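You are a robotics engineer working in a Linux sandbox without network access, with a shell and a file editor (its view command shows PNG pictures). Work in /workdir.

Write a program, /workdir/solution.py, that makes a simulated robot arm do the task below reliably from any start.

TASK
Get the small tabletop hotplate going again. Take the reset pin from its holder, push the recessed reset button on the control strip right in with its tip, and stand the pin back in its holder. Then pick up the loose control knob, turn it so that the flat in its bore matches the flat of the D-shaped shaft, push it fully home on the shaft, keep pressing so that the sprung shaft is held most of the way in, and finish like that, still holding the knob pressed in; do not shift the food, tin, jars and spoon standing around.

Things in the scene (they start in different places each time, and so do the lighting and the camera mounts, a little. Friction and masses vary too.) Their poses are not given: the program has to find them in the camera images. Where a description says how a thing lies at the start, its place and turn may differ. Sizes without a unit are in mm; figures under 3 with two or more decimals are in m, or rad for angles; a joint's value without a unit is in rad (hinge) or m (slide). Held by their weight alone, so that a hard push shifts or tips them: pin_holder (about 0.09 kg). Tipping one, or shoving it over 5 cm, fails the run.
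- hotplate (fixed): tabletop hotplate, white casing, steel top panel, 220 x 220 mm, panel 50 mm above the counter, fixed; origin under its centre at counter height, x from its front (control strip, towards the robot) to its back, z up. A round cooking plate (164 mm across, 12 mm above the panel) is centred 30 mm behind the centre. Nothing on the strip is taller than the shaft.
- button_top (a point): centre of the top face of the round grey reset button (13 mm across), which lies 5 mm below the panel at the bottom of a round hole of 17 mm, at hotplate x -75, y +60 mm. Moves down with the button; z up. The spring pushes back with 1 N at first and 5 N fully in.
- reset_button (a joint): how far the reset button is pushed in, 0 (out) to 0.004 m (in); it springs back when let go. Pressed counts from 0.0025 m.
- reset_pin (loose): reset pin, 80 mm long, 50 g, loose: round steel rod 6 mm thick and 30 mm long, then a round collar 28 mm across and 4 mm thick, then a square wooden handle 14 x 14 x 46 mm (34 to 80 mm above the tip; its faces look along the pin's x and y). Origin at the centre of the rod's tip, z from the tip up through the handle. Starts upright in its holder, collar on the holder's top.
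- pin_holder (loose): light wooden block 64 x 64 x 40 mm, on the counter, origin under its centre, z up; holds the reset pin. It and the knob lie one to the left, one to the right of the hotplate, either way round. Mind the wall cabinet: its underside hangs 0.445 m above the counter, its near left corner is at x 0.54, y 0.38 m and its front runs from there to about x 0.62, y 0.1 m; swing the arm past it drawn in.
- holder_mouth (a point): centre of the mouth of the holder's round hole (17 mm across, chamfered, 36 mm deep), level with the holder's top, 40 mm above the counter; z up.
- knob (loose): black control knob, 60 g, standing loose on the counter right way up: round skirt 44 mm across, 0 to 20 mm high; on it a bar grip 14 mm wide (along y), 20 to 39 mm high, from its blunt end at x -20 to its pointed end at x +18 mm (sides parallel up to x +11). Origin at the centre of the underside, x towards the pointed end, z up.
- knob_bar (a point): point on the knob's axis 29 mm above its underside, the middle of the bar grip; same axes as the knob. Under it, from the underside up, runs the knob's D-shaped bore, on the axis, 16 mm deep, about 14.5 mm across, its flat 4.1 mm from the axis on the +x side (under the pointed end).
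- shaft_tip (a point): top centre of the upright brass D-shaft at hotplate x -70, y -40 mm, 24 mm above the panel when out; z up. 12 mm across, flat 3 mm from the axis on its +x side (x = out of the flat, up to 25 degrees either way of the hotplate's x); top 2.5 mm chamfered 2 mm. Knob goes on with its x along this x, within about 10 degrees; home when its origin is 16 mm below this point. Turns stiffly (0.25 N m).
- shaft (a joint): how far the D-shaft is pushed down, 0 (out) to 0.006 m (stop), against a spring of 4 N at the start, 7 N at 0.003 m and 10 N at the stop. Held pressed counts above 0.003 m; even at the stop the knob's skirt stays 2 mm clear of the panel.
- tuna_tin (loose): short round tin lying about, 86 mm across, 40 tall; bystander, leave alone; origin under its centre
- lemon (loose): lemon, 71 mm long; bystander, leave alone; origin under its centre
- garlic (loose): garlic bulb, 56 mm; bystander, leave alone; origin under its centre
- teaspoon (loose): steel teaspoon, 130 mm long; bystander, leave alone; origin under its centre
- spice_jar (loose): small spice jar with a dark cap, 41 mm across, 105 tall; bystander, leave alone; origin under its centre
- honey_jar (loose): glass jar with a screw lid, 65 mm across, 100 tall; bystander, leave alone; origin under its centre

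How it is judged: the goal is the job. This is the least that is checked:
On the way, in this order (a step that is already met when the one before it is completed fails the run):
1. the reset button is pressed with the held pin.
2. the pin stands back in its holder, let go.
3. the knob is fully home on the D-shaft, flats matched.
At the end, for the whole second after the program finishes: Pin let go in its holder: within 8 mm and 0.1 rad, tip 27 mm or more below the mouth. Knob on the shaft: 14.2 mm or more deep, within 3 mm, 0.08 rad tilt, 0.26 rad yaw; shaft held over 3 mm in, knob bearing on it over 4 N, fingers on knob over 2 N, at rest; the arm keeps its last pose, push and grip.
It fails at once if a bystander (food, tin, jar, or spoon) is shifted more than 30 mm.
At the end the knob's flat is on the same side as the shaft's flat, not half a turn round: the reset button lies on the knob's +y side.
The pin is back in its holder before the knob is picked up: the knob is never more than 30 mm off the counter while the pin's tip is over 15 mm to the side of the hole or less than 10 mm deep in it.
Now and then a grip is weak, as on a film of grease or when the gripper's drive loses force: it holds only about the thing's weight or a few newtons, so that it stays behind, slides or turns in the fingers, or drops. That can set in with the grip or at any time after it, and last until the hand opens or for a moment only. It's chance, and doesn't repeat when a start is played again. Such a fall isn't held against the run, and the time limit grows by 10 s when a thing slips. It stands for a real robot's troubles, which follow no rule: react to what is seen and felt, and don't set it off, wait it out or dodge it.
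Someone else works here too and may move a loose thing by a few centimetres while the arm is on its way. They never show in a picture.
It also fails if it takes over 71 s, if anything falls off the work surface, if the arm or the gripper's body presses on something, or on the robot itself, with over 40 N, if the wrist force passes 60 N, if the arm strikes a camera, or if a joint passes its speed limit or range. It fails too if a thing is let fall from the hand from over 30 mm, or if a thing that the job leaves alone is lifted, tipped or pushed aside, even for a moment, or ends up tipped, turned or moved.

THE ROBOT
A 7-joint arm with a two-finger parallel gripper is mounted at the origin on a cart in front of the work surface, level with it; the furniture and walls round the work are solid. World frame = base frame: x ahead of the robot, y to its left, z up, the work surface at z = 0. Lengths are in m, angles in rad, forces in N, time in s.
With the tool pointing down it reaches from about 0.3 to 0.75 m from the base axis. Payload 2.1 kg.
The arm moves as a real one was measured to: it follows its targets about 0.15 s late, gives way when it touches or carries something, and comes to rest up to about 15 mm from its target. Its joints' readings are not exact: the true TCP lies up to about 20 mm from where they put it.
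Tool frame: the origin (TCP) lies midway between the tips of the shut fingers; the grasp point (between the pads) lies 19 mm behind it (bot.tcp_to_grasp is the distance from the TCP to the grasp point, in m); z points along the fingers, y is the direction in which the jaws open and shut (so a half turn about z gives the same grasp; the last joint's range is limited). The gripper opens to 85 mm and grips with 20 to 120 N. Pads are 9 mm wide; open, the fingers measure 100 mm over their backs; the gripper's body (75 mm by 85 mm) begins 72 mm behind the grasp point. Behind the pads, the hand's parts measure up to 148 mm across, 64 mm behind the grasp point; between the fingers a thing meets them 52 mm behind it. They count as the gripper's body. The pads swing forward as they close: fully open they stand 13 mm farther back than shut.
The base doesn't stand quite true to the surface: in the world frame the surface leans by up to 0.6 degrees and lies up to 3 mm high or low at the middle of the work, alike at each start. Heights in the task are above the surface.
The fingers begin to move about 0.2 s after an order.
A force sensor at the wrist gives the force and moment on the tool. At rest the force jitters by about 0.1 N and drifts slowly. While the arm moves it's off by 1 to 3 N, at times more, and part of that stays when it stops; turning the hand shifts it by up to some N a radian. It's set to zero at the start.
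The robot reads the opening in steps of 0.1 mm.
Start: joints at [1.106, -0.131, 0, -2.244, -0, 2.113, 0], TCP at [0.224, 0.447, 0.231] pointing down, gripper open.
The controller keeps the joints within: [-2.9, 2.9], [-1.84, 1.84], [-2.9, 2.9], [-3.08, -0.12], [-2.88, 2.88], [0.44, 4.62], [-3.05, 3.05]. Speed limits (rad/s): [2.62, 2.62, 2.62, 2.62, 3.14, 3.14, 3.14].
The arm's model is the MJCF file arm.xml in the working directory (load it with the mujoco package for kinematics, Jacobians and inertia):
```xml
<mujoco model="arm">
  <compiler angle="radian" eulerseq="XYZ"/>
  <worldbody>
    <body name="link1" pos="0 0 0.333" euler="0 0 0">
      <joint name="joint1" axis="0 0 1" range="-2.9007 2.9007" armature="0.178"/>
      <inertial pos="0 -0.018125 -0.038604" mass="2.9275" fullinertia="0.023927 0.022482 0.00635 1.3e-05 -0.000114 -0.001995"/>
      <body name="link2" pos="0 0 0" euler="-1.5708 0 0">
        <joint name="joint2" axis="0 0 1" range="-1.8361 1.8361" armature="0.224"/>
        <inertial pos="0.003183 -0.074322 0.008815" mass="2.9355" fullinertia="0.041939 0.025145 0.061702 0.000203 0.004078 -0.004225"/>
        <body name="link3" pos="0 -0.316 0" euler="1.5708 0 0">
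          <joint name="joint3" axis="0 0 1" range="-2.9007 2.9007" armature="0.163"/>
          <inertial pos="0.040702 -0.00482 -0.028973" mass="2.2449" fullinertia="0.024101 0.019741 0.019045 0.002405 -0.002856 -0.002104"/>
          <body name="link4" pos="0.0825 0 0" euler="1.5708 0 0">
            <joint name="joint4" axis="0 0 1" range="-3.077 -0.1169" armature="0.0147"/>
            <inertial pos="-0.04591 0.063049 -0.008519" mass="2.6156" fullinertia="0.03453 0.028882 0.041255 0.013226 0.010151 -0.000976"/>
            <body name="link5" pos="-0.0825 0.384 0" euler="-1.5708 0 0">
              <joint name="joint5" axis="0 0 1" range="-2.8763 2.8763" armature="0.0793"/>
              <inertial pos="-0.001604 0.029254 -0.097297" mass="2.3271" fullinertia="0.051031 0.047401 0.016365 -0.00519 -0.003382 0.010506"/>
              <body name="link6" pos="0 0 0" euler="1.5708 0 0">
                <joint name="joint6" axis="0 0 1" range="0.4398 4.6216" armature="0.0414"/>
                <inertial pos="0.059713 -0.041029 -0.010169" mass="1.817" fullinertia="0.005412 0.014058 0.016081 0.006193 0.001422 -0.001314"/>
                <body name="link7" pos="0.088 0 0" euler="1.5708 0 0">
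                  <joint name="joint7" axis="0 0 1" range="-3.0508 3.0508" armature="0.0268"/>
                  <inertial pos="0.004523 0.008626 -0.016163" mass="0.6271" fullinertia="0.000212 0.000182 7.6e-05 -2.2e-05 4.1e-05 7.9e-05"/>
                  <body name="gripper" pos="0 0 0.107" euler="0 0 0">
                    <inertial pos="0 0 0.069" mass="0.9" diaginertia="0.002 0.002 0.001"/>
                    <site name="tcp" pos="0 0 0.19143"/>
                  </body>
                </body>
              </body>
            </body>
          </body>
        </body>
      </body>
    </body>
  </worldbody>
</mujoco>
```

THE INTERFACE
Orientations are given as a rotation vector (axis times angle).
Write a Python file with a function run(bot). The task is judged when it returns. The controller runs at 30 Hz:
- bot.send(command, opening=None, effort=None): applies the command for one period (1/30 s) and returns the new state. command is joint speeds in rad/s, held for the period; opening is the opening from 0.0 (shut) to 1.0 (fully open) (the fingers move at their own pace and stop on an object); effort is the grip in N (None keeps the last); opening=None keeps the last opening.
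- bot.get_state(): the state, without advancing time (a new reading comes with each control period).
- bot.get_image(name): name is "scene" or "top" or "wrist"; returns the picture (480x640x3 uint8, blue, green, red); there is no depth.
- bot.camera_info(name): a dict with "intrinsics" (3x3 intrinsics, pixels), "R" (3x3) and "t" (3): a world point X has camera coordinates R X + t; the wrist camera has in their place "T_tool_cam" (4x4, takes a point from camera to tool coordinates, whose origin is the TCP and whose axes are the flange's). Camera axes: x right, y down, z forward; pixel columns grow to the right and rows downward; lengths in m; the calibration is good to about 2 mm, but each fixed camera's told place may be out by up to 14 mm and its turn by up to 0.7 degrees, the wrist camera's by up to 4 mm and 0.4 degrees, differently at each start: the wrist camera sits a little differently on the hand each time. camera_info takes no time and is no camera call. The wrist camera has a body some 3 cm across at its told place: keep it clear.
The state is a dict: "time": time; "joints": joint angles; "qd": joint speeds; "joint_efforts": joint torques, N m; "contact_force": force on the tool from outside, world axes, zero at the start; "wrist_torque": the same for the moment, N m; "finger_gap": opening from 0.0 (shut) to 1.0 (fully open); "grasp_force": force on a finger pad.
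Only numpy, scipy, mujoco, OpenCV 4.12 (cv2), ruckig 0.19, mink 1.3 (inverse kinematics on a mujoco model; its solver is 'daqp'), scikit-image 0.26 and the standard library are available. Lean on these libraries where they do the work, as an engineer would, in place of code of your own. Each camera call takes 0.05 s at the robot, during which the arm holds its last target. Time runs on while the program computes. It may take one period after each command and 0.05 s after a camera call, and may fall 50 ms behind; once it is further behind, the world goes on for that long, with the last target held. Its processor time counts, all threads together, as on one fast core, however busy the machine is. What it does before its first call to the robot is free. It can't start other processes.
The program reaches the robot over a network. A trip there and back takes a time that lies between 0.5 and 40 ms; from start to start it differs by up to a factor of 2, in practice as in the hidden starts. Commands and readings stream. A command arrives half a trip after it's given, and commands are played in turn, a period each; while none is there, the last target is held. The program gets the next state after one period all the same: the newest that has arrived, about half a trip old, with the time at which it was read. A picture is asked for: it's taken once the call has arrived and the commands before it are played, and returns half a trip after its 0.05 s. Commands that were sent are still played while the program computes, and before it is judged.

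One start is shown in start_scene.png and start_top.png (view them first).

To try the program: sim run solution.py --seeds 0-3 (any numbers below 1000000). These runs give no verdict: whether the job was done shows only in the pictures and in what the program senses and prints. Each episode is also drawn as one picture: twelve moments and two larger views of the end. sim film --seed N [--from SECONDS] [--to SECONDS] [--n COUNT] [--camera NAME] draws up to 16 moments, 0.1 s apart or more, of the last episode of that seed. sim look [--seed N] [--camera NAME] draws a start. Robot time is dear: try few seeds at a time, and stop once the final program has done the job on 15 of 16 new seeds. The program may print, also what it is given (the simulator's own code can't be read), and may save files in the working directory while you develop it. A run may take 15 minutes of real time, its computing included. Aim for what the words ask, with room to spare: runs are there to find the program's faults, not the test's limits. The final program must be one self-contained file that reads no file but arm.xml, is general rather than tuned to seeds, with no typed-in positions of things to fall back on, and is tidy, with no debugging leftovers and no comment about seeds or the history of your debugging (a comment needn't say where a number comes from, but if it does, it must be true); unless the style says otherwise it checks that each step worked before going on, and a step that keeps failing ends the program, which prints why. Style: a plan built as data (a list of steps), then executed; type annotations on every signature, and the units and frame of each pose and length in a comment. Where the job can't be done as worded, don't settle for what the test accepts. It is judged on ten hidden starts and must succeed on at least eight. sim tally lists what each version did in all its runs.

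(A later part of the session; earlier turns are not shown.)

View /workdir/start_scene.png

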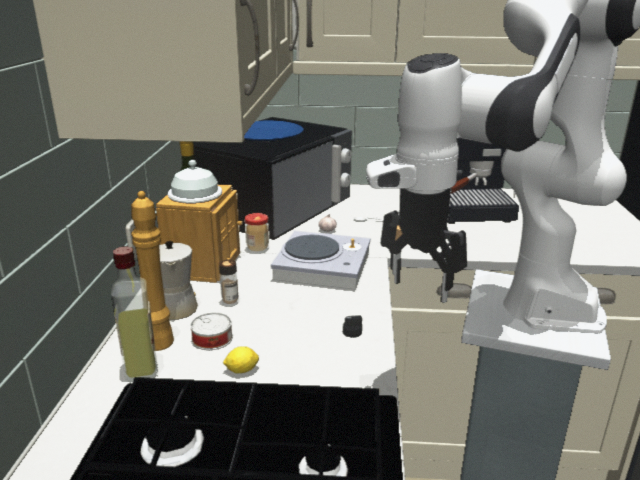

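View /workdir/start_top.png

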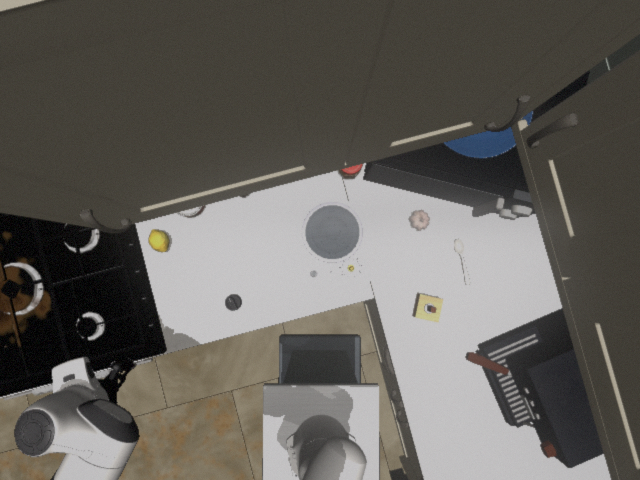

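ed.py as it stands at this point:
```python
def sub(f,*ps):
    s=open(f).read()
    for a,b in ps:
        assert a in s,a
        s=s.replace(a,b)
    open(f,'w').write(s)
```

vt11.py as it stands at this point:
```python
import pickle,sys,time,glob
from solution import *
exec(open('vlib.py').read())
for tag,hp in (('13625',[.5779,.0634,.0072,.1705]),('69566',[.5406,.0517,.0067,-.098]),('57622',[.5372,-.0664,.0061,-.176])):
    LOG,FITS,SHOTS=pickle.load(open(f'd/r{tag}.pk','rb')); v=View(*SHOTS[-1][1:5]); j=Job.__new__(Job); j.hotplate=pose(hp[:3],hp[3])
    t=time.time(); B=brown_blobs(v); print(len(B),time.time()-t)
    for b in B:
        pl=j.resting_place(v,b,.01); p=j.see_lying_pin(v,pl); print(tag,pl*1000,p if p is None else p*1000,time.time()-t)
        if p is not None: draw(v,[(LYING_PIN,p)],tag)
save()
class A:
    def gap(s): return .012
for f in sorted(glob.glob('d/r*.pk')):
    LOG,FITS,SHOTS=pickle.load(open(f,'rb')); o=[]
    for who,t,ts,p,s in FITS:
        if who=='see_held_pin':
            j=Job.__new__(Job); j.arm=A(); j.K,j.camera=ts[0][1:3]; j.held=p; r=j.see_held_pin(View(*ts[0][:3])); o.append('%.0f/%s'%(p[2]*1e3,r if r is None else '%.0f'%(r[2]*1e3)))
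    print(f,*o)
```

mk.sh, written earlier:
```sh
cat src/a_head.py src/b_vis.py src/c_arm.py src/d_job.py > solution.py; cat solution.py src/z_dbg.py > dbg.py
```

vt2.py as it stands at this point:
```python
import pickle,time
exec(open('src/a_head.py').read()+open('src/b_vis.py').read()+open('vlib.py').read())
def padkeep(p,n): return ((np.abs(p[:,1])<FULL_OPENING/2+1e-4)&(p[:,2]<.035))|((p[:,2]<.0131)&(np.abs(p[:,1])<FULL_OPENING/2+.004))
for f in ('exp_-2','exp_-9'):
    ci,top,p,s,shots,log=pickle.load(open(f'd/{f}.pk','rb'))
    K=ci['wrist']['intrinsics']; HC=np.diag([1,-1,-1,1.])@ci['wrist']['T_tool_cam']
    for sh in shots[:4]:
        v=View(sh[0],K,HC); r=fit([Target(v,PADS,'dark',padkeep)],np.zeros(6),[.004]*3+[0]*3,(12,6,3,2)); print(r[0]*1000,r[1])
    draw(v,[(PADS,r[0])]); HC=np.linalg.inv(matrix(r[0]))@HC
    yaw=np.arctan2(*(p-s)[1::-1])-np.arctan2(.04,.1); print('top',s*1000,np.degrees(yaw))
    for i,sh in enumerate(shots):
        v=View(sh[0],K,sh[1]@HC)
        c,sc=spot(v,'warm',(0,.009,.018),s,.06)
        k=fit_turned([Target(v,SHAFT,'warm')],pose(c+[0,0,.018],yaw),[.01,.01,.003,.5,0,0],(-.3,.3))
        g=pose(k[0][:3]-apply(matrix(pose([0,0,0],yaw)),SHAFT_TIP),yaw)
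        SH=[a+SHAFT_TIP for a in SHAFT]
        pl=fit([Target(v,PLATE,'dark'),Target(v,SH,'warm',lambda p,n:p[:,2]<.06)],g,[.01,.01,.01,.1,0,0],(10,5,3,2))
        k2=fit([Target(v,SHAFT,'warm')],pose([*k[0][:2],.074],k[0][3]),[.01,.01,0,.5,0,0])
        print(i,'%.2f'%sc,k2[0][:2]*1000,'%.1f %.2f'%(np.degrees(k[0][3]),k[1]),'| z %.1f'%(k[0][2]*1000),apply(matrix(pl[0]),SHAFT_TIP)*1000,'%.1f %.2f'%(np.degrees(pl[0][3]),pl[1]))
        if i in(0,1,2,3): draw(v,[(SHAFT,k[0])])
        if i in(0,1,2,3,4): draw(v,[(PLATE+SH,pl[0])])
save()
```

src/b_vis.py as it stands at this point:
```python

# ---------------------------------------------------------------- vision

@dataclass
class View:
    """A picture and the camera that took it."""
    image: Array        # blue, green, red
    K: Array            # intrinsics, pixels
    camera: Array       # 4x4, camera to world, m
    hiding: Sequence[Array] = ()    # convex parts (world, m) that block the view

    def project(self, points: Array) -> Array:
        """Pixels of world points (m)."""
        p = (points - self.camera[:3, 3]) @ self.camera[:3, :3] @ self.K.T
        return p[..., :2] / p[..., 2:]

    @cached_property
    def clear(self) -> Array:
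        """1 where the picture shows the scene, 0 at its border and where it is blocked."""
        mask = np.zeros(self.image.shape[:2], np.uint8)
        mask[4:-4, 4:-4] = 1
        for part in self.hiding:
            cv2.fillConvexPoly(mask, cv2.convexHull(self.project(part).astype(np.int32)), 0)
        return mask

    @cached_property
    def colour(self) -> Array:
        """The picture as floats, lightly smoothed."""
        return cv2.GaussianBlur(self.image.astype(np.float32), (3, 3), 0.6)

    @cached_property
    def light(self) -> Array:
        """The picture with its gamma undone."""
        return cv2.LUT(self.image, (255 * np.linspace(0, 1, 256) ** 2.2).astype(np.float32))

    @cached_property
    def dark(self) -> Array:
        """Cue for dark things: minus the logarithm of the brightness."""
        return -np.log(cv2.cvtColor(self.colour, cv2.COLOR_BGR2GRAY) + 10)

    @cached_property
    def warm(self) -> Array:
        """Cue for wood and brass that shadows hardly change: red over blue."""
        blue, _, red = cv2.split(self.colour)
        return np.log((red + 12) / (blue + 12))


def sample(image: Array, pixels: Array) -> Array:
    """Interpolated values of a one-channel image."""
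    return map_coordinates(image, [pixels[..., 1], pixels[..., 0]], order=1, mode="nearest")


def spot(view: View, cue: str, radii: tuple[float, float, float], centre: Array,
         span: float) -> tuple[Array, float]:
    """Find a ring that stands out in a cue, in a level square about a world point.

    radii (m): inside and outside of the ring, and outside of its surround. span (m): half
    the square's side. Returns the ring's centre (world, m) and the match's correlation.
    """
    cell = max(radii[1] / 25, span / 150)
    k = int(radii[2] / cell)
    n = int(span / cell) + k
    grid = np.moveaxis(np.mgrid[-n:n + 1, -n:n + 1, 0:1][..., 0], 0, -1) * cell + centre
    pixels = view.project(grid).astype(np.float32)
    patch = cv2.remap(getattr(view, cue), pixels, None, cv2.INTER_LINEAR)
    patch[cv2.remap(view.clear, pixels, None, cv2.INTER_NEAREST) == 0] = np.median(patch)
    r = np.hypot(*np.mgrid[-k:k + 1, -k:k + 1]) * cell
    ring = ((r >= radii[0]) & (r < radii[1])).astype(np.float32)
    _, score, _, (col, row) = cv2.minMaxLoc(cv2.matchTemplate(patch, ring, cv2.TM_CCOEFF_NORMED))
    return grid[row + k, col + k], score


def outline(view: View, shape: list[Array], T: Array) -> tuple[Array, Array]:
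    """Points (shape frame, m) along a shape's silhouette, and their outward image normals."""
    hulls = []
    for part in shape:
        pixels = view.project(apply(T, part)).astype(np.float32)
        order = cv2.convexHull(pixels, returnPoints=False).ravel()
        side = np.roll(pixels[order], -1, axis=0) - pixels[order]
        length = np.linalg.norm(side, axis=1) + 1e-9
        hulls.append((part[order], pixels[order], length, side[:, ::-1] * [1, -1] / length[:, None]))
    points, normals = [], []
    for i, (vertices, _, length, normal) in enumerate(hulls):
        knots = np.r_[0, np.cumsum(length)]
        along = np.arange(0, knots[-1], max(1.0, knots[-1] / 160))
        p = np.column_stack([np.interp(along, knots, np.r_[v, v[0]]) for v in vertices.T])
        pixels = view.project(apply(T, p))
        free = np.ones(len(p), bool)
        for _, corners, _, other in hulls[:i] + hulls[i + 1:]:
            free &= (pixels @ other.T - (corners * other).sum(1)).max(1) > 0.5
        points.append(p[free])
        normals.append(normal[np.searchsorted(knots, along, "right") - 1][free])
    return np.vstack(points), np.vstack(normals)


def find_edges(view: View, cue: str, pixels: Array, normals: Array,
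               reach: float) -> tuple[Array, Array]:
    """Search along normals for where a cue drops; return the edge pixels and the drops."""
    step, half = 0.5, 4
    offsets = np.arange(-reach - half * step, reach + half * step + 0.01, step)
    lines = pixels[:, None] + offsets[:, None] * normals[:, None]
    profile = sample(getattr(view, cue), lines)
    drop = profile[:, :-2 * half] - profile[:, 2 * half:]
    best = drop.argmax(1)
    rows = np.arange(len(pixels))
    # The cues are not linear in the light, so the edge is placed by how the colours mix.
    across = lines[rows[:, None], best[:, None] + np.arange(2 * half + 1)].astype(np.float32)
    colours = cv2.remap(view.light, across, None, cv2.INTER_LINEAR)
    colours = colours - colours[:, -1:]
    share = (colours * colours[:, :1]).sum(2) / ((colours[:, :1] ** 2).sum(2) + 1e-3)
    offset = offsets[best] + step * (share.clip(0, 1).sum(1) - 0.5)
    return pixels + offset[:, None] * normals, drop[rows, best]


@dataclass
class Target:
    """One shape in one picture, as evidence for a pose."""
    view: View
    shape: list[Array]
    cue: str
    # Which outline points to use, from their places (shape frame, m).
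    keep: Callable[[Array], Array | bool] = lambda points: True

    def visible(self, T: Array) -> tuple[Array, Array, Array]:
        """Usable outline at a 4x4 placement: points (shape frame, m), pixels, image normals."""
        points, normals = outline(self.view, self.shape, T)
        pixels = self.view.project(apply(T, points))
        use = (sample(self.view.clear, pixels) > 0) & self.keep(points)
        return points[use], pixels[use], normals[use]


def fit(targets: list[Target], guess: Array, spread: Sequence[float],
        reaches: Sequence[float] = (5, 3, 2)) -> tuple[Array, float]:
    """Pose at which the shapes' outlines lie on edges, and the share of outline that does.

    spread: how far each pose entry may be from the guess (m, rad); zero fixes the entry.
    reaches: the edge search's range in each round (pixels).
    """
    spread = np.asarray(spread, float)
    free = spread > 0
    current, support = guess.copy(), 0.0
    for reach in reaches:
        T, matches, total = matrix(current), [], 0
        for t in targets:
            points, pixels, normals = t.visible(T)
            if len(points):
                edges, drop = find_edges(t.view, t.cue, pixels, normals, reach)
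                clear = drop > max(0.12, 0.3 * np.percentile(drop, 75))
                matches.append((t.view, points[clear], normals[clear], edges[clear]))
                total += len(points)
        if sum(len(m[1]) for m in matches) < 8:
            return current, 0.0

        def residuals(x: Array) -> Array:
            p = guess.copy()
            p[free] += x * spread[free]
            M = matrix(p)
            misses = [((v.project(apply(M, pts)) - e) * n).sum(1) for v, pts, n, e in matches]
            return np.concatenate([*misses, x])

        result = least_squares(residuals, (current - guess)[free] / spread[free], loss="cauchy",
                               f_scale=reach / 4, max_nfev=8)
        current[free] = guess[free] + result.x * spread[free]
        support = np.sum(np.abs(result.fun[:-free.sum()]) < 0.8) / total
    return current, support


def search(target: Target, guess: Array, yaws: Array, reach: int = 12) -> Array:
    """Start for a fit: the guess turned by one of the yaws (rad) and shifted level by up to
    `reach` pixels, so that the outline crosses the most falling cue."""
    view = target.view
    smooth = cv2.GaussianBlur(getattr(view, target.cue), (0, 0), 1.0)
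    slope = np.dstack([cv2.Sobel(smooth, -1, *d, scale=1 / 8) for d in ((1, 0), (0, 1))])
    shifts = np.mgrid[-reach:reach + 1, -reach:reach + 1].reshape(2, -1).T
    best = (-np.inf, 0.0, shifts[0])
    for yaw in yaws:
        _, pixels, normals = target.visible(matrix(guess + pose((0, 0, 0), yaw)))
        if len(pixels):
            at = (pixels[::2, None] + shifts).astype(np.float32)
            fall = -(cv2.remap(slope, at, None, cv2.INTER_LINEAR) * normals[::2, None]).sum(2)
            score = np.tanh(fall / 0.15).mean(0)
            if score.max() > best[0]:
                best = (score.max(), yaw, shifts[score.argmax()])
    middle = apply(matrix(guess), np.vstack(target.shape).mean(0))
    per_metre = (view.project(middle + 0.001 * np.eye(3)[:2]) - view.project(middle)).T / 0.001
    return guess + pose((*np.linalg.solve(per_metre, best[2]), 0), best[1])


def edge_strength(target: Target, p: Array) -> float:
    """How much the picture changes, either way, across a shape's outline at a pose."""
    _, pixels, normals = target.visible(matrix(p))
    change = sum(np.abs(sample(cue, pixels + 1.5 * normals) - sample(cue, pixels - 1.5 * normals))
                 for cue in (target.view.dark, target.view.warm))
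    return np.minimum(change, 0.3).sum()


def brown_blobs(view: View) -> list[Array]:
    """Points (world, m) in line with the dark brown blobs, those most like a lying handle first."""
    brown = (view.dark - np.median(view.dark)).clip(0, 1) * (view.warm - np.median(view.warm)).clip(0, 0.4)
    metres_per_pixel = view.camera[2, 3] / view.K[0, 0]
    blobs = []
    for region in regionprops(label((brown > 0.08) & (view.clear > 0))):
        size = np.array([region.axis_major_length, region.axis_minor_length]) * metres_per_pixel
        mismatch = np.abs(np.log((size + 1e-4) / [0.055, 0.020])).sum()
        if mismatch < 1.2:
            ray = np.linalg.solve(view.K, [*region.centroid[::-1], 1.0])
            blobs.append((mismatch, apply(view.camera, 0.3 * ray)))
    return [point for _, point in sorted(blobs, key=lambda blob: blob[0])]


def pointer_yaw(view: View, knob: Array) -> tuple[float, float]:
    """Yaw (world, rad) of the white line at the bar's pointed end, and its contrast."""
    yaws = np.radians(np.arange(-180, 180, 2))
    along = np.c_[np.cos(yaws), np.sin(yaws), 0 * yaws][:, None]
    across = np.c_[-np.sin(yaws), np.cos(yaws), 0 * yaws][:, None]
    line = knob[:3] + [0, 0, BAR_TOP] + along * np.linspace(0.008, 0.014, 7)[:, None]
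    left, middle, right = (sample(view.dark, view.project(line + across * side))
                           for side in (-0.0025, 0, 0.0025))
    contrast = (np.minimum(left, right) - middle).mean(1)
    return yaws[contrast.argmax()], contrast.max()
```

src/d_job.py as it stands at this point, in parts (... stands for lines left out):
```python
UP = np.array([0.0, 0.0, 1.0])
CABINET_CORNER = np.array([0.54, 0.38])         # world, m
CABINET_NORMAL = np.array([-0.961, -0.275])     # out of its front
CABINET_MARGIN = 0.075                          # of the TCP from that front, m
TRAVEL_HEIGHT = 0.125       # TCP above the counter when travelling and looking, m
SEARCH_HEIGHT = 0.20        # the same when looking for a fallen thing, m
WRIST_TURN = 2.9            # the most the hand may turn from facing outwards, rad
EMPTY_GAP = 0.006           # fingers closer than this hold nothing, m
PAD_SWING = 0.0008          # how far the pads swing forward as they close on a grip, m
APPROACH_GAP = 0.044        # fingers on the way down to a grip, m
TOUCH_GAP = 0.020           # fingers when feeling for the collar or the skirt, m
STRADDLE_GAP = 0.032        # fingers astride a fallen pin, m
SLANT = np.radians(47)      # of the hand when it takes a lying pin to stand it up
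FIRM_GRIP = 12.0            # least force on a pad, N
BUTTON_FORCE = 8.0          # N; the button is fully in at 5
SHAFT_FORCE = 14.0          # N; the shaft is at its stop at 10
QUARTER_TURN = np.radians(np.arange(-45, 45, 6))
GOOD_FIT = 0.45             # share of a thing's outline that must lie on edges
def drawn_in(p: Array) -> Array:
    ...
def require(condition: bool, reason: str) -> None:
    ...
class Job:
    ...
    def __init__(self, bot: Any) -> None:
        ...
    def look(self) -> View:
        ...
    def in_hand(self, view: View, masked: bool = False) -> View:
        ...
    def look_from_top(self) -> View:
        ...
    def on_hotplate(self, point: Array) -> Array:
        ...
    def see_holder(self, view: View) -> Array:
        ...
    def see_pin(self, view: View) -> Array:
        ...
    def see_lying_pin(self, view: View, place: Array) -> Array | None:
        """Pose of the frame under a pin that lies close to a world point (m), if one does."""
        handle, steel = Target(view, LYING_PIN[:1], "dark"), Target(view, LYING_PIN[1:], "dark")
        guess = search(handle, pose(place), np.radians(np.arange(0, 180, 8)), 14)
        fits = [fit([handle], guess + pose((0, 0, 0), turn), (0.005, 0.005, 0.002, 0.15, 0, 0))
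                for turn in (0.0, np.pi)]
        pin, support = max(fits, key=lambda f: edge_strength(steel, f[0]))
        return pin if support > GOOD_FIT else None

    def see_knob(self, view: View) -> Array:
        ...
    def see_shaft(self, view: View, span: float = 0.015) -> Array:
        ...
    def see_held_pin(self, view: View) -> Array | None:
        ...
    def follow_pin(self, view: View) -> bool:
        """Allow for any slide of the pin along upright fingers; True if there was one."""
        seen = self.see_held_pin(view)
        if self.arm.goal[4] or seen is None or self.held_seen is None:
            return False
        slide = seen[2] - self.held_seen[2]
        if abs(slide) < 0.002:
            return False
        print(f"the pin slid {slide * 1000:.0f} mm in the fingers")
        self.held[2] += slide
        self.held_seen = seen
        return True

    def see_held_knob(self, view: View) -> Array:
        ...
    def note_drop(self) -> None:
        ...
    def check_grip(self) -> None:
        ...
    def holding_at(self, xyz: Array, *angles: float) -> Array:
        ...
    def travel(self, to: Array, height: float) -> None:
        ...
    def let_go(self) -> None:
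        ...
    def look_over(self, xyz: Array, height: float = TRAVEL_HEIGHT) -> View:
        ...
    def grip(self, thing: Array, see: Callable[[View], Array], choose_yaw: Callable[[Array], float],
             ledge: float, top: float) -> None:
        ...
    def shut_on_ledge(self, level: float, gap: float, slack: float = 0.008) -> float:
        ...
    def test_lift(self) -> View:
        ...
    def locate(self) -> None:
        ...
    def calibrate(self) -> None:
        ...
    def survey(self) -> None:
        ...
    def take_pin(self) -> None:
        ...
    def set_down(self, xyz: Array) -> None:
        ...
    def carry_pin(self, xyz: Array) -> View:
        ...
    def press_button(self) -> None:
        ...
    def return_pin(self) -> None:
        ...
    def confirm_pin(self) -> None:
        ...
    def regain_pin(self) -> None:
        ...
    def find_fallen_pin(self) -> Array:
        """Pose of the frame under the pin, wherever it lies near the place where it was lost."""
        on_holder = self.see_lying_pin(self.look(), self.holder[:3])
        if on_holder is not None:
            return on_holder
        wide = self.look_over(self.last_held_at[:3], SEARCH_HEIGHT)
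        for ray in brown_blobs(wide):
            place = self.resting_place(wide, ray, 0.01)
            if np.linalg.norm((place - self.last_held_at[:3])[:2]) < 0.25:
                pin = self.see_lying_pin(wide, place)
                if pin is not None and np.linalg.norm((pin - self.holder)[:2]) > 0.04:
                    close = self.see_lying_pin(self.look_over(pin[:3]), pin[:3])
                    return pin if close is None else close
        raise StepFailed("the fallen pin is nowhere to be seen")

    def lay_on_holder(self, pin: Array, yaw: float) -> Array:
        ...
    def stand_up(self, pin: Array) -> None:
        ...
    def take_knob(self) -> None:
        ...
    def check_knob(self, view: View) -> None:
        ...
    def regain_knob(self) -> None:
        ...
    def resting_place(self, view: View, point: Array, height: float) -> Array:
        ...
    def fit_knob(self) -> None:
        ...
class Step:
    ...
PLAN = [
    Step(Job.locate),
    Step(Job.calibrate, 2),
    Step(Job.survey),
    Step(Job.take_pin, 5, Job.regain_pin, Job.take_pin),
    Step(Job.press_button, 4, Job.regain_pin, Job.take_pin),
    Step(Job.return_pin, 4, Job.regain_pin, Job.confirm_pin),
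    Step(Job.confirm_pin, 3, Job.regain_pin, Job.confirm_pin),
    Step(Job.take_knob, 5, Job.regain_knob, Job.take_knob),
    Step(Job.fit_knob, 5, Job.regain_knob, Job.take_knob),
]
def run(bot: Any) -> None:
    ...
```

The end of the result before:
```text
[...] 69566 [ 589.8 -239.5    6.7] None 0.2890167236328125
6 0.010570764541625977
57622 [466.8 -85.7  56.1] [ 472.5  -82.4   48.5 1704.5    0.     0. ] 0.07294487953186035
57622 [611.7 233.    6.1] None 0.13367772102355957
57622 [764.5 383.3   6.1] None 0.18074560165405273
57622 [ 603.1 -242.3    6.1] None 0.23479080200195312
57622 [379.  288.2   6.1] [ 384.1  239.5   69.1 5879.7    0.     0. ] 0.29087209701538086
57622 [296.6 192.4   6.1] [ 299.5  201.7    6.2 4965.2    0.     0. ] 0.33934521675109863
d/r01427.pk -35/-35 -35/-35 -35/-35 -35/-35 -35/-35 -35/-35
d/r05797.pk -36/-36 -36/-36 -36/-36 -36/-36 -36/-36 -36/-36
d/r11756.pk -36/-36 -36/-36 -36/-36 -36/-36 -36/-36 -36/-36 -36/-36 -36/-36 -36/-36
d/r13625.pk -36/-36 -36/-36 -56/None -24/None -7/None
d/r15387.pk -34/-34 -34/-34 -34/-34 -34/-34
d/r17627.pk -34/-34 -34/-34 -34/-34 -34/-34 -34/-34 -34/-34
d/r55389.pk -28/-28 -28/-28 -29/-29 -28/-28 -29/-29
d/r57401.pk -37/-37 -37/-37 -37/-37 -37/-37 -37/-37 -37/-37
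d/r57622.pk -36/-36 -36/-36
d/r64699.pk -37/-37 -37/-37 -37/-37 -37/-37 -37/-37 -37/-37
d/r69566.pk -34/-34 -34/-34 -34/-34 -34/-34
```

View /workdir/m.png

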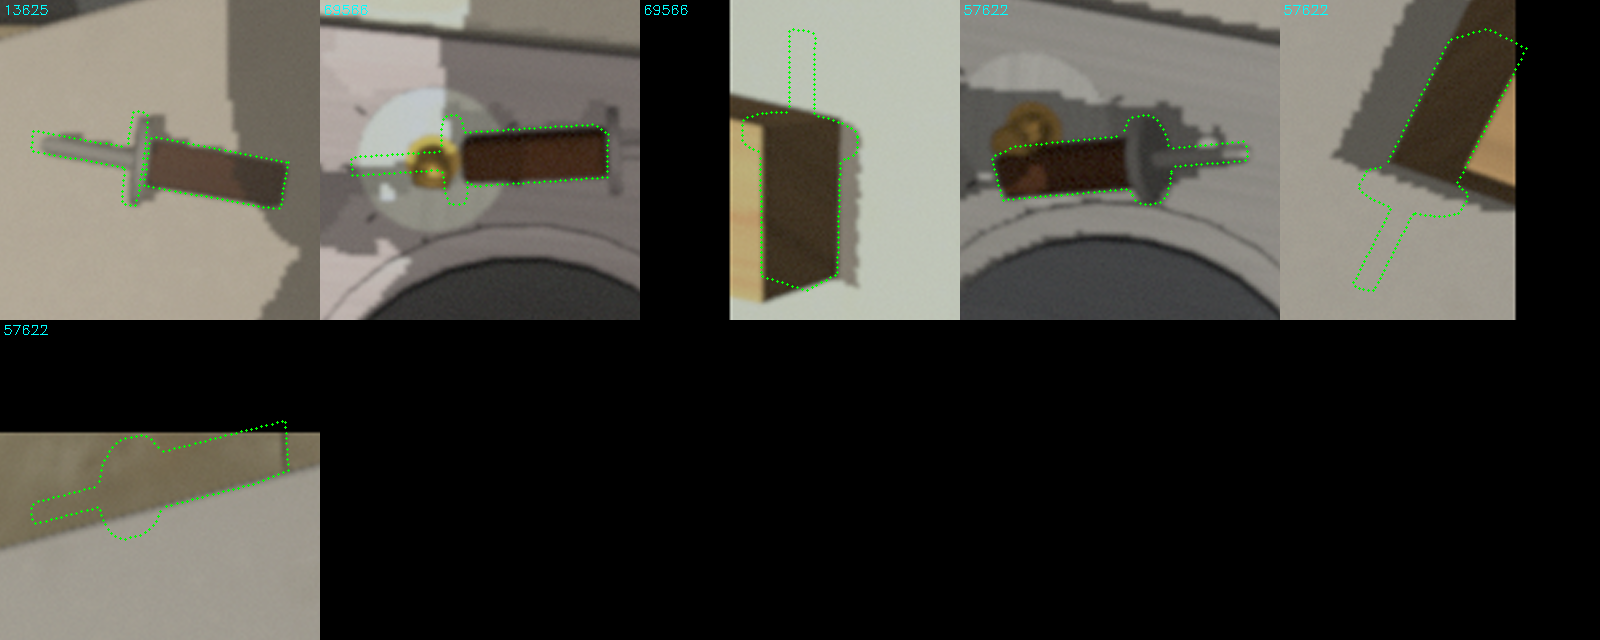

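```bash
cd /workdir; python - <<'E'
from ed import sub
sub('src/b_vis.py',('''    """How much the picture changes, either way, across a shape's outline at a pose."""
    _, pixels, normals = target.visible(matrix(p))
    change = sum(np.abs(sample(cue, pixels + 1.5 * normals) - sample(cue, pixels - 1.5 * normals))
                 for cue in (target.view.dark, target.view.warm))
    return np.minimum(change, 0.3).sum()
''','''    """How much more the picture changes, either way, across a shape's outline than along it."""
    _, pixels, normals = target.visible(matrix(p))
    across, along = (sum(np.abs(sample(cue, pixels + 1.5 * way) - sample(cue, pixels - 1.5 * way))
                         for cue in (target.view.dark, target.view.warm))
                     for way in (normals, normals[:, ::-1] * [1, -1]))
    return np.clip(across - along, -0.15, 0.15).sum()
'''))
sub('src/d_job.py',("(0.005, 0.005, 0.002, 0.15, 0, 0)","(0.005, 0.005, 0, 0.15, 0, 0)"),("(pin - self.holder)[:2]) > 0.04","(pin - self.holder)[:2]) > 0.042"),
('''        if self.arm.goal[4] or seen is None or self.held_seen is None:
            return False
''','''        if self.arm.goal[4] or self.held_seen is None:
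            return False
        if seen is None and self.arm.gap() < END_GRIP_GAP:
            seen = pose((0, 0, 0.006 - PIN_LENGTH))
        if seen is None:
            return False
'''),("EMPTY_GAP = 0.006 ","END_GRIP_GAP = 0.0105       # the fingers read less when only their tips hold the pin, m\nEMPTY_GAP = 0.006 "))
E
sh mk.sh; python vt11.py | grep -v None | head -9;  (cat dbg.py; echo "CASES=[]; FORCED={13625:('press_button',0.6),69566:('return_pin',0.6),57622:('press_button',1.5)}"; cat src/z_drop.py) > drop.py; sim run drop.py --seeds 1,5,2
```

```text
6 0.08629488945007324
13625 [386.1 123.3   7.2] [ 386.4  122.7    7.2 4560.3    0.     0. ] 0.14500951766967773
5 0.015044927597045898
69566 [462.7  44.2  56.7] [ 461.6   51.1   56.7 1663.3    0.     0. ] 0.1288151741027832
6 0.011286258697509766
57622 [466.8 -85.7  56.1] [ 470.4  -79.3   56.1 1700.7    0.     0. ] 0.07310318946838379
57622 [296.6 192.4   6.1] [ 299.5  201.8    6.1 4965.3    0.     0. ] 0.34329843521118164
d/r01427.pk -35/-35 -35/-35 -35/-35 -35/-35 -35/-35 -35/-35
d/r05797.pk -36/-36 -36/-36 -36/-36 -36/-36 -36/-36 -36/-36
seed 1: ran (26.98 s, 1.96 s of it while the program computed)
  peaks (forces smoothed over 0.04 s; joint_speed as a share of its limit): {'wrist_N': 5.2, 'joint_speed': 0.42}
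  printed:
    drop press_button 0.6
    0.0 s: locate done
    2.0 s: calibrate done
    4.5 s: survey done
    12.9 s: take_pin done
    14.7 s: press_button failed: it slipped out of the fingers
    18.6 s: regain_pin failed: the fallen pin is nowhere to be seen
    22.0 s: regain_pin failed: the fallen pin is nowhere to be seen
    25.5 s: regain_pin failed: the fallen pin is nowhere to be seen
    giving up: press_button keeps failing
    tag 13625 lean [20.  13.2  0. ] hotplate [577.1  62.7   7.2 170.5] shaft 4 knob [ 450.7 -278.5    7.2] 0 holder [443.9 229.5  47.4]
    support brate 0.87 held_pin 1.00 holder 0.92 lying_pin 0.23 pin 0.22 shaft 0.91 ey 0.91
seed 5: stopped at 40.17 s: the force at the wrist passed 60 N (40.17 s, 1.03 s of it while the program computed)
  peaks (forces smoothed over 0.04 s; joint_speed as a share of its limit): {'wrist_N': 156.37, 'joint_speed': 0.68}
  printed:
    drop return_pin 0.6
    0.0 s: locate done
    2.0 s: calibrate done
    4.6 s: survey done
    13.4 s: take_pin done
    DBG button True 2.3 mm
    18.2 s: press_button done
    20.6 s: return_pin failed: it slipped out of the fingers
seed 2: ran (34.22 s, 0.41 s of it while the program computed)
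  peaks (forces smoothed over 0.04 s; joint_speed as a share of its limit): {'wrist_N': 28.26, 'joint_speed': 0.44}
  printed:
    drop press_button 1.5
    0.0 s: locate done
    2.3 s: calibrate done
    4.7 s: survey done
    13.3 s: take_pin done
    DBG button False 34.0 mm
    18.6 s: press_button failed: the pin did not go down into the button's hole
    DBG button False 34.0 mm
    23.4 s: press_button failed: the pin did not go down into the button's hole
    DBG button False 33.9 mm
    28.1 s: press_button failed: the pin did not go down into the button's hole
    DBG button False 34.0 mm
    32.9 s: press_button failed: the pin did not go down into the button's hole
    giving up: press_button keeps failing
    tag 57622 lean [18.4 16.1  0. ] hotplate [ 537.4  -65.9    6.1 -176.1] shaft -2 knob [ 369.2 -266.9    6.1] 0 holder [378.3 317.9  47.8]
    support brate 0.89 held_pin 0.00 holder 0.90 pin 0.74 shaft 0.95 ey 0.81
seed 1 drawn, picture: /workdir/pics/film_27_1.png
seed 2 drawn, picture: /workdir/pics/film_27_2.png
seed 5 drawn, picture: /workdir/pics/film_27_5.png
3 run
```

```bash
cd /workdir; sim film --seed 5 --from 26 --to 40.1 --n 16 --camera scene; sim film --seed 5 --from 37 --to 40.1 --n 8 --camera top; python - <<'E'
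import pickle,cv2,numpy as np
T=[]
for tag,a,b in (('13625',-2,-1),('57622',10,11)):
    LOG,FITS,SHOTS=pickle.load(open(f'd/r{tag}.pk','rb')); print([(round(s[0],1),round(s[6]*1000,1)) for s in SHOTS]); T.append(np.hstack([SHOTS[a][1],SHOTS[b][1]]))
cv2.imwrite('m.png',np.vstack(T))
E
ls -t pics | head -2
```

View /workdir/m.png

```text
picture: /workdir/pics/part_0_5.png
picture: /workdir/pics/part_1_5.png
[(0.0, 85.4), (2.0, 85.4), (2.2, 85.4), (3.4, 85.4), (4.5, 85.4), (6.3, 85.4), (7.4, 85.4), (9.7, 44.0), (11.9, 12.7), (12.9, 12.7), (14.7, 0.0), (16.5, 85.4), (16.8, 85.4), (18.6, 85.4), (20.0, 85.4), (20.3, 85.4), (22.0, 85.4), (23.4, 85.4), (23.7, 85.4), (25.5, 85.4)]
[(0.0, 85.4), (2.3, 85.4), (2.6, 85.4), (3.7, 85.4), (4.7, 85.4), (7.0, 85.4), (8.1, 85.4), (10.3, 44.0), (12.6, 12.7), (13.3, 12.7), (15.6, 6.3), (18.6, 6.3), (20.4, 6.2), (23.3, 6.3), (25.1, 6.2), (28.1, 6.3), (29.9, 6.2), (32.9, 6.3)]
part_1_5.png
part_0_5.png
```

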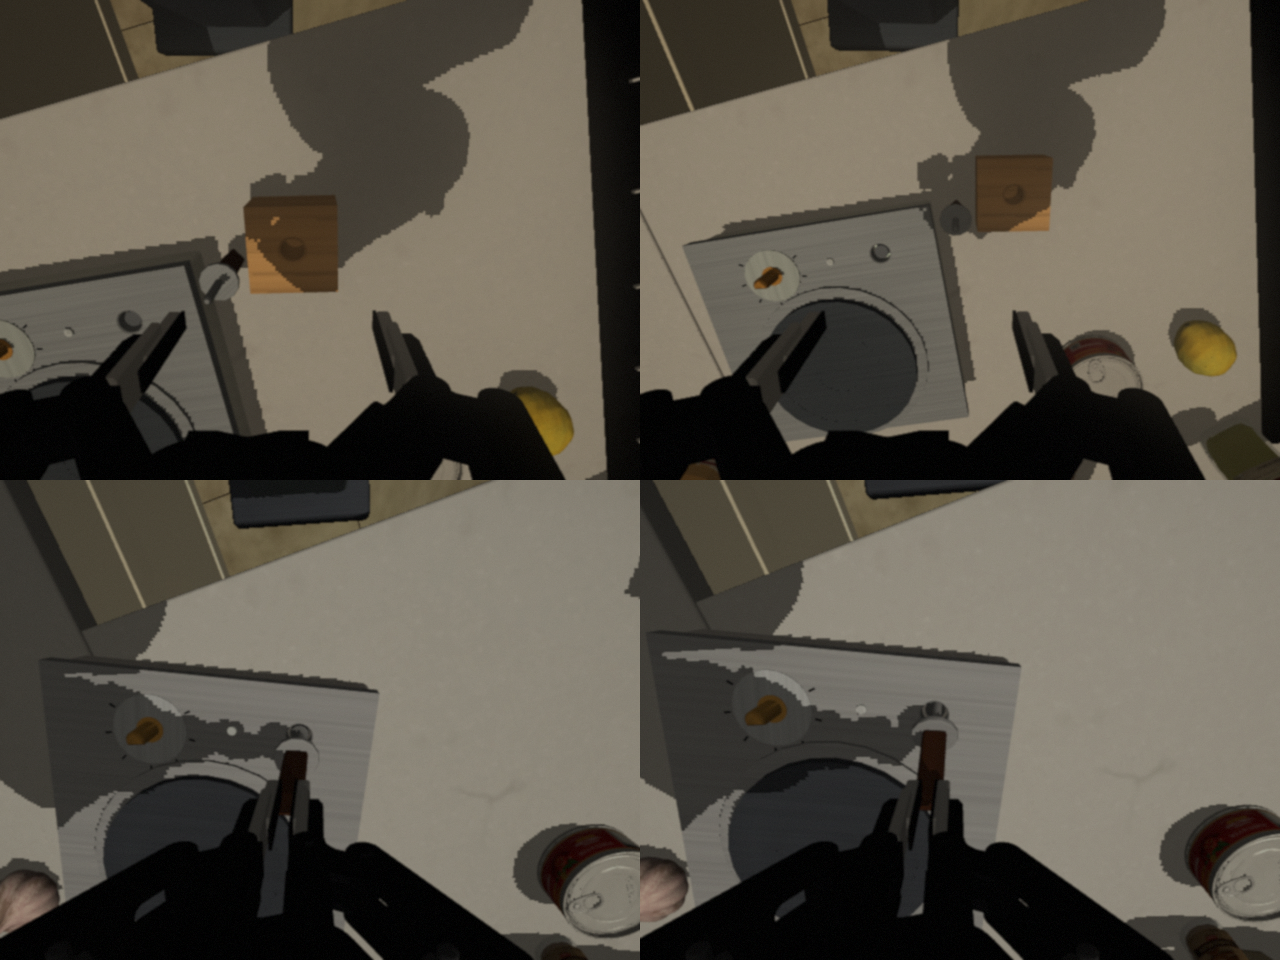

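View /workdir/pics/part_0_5.png

View /workdir/pics/part_1_5.png

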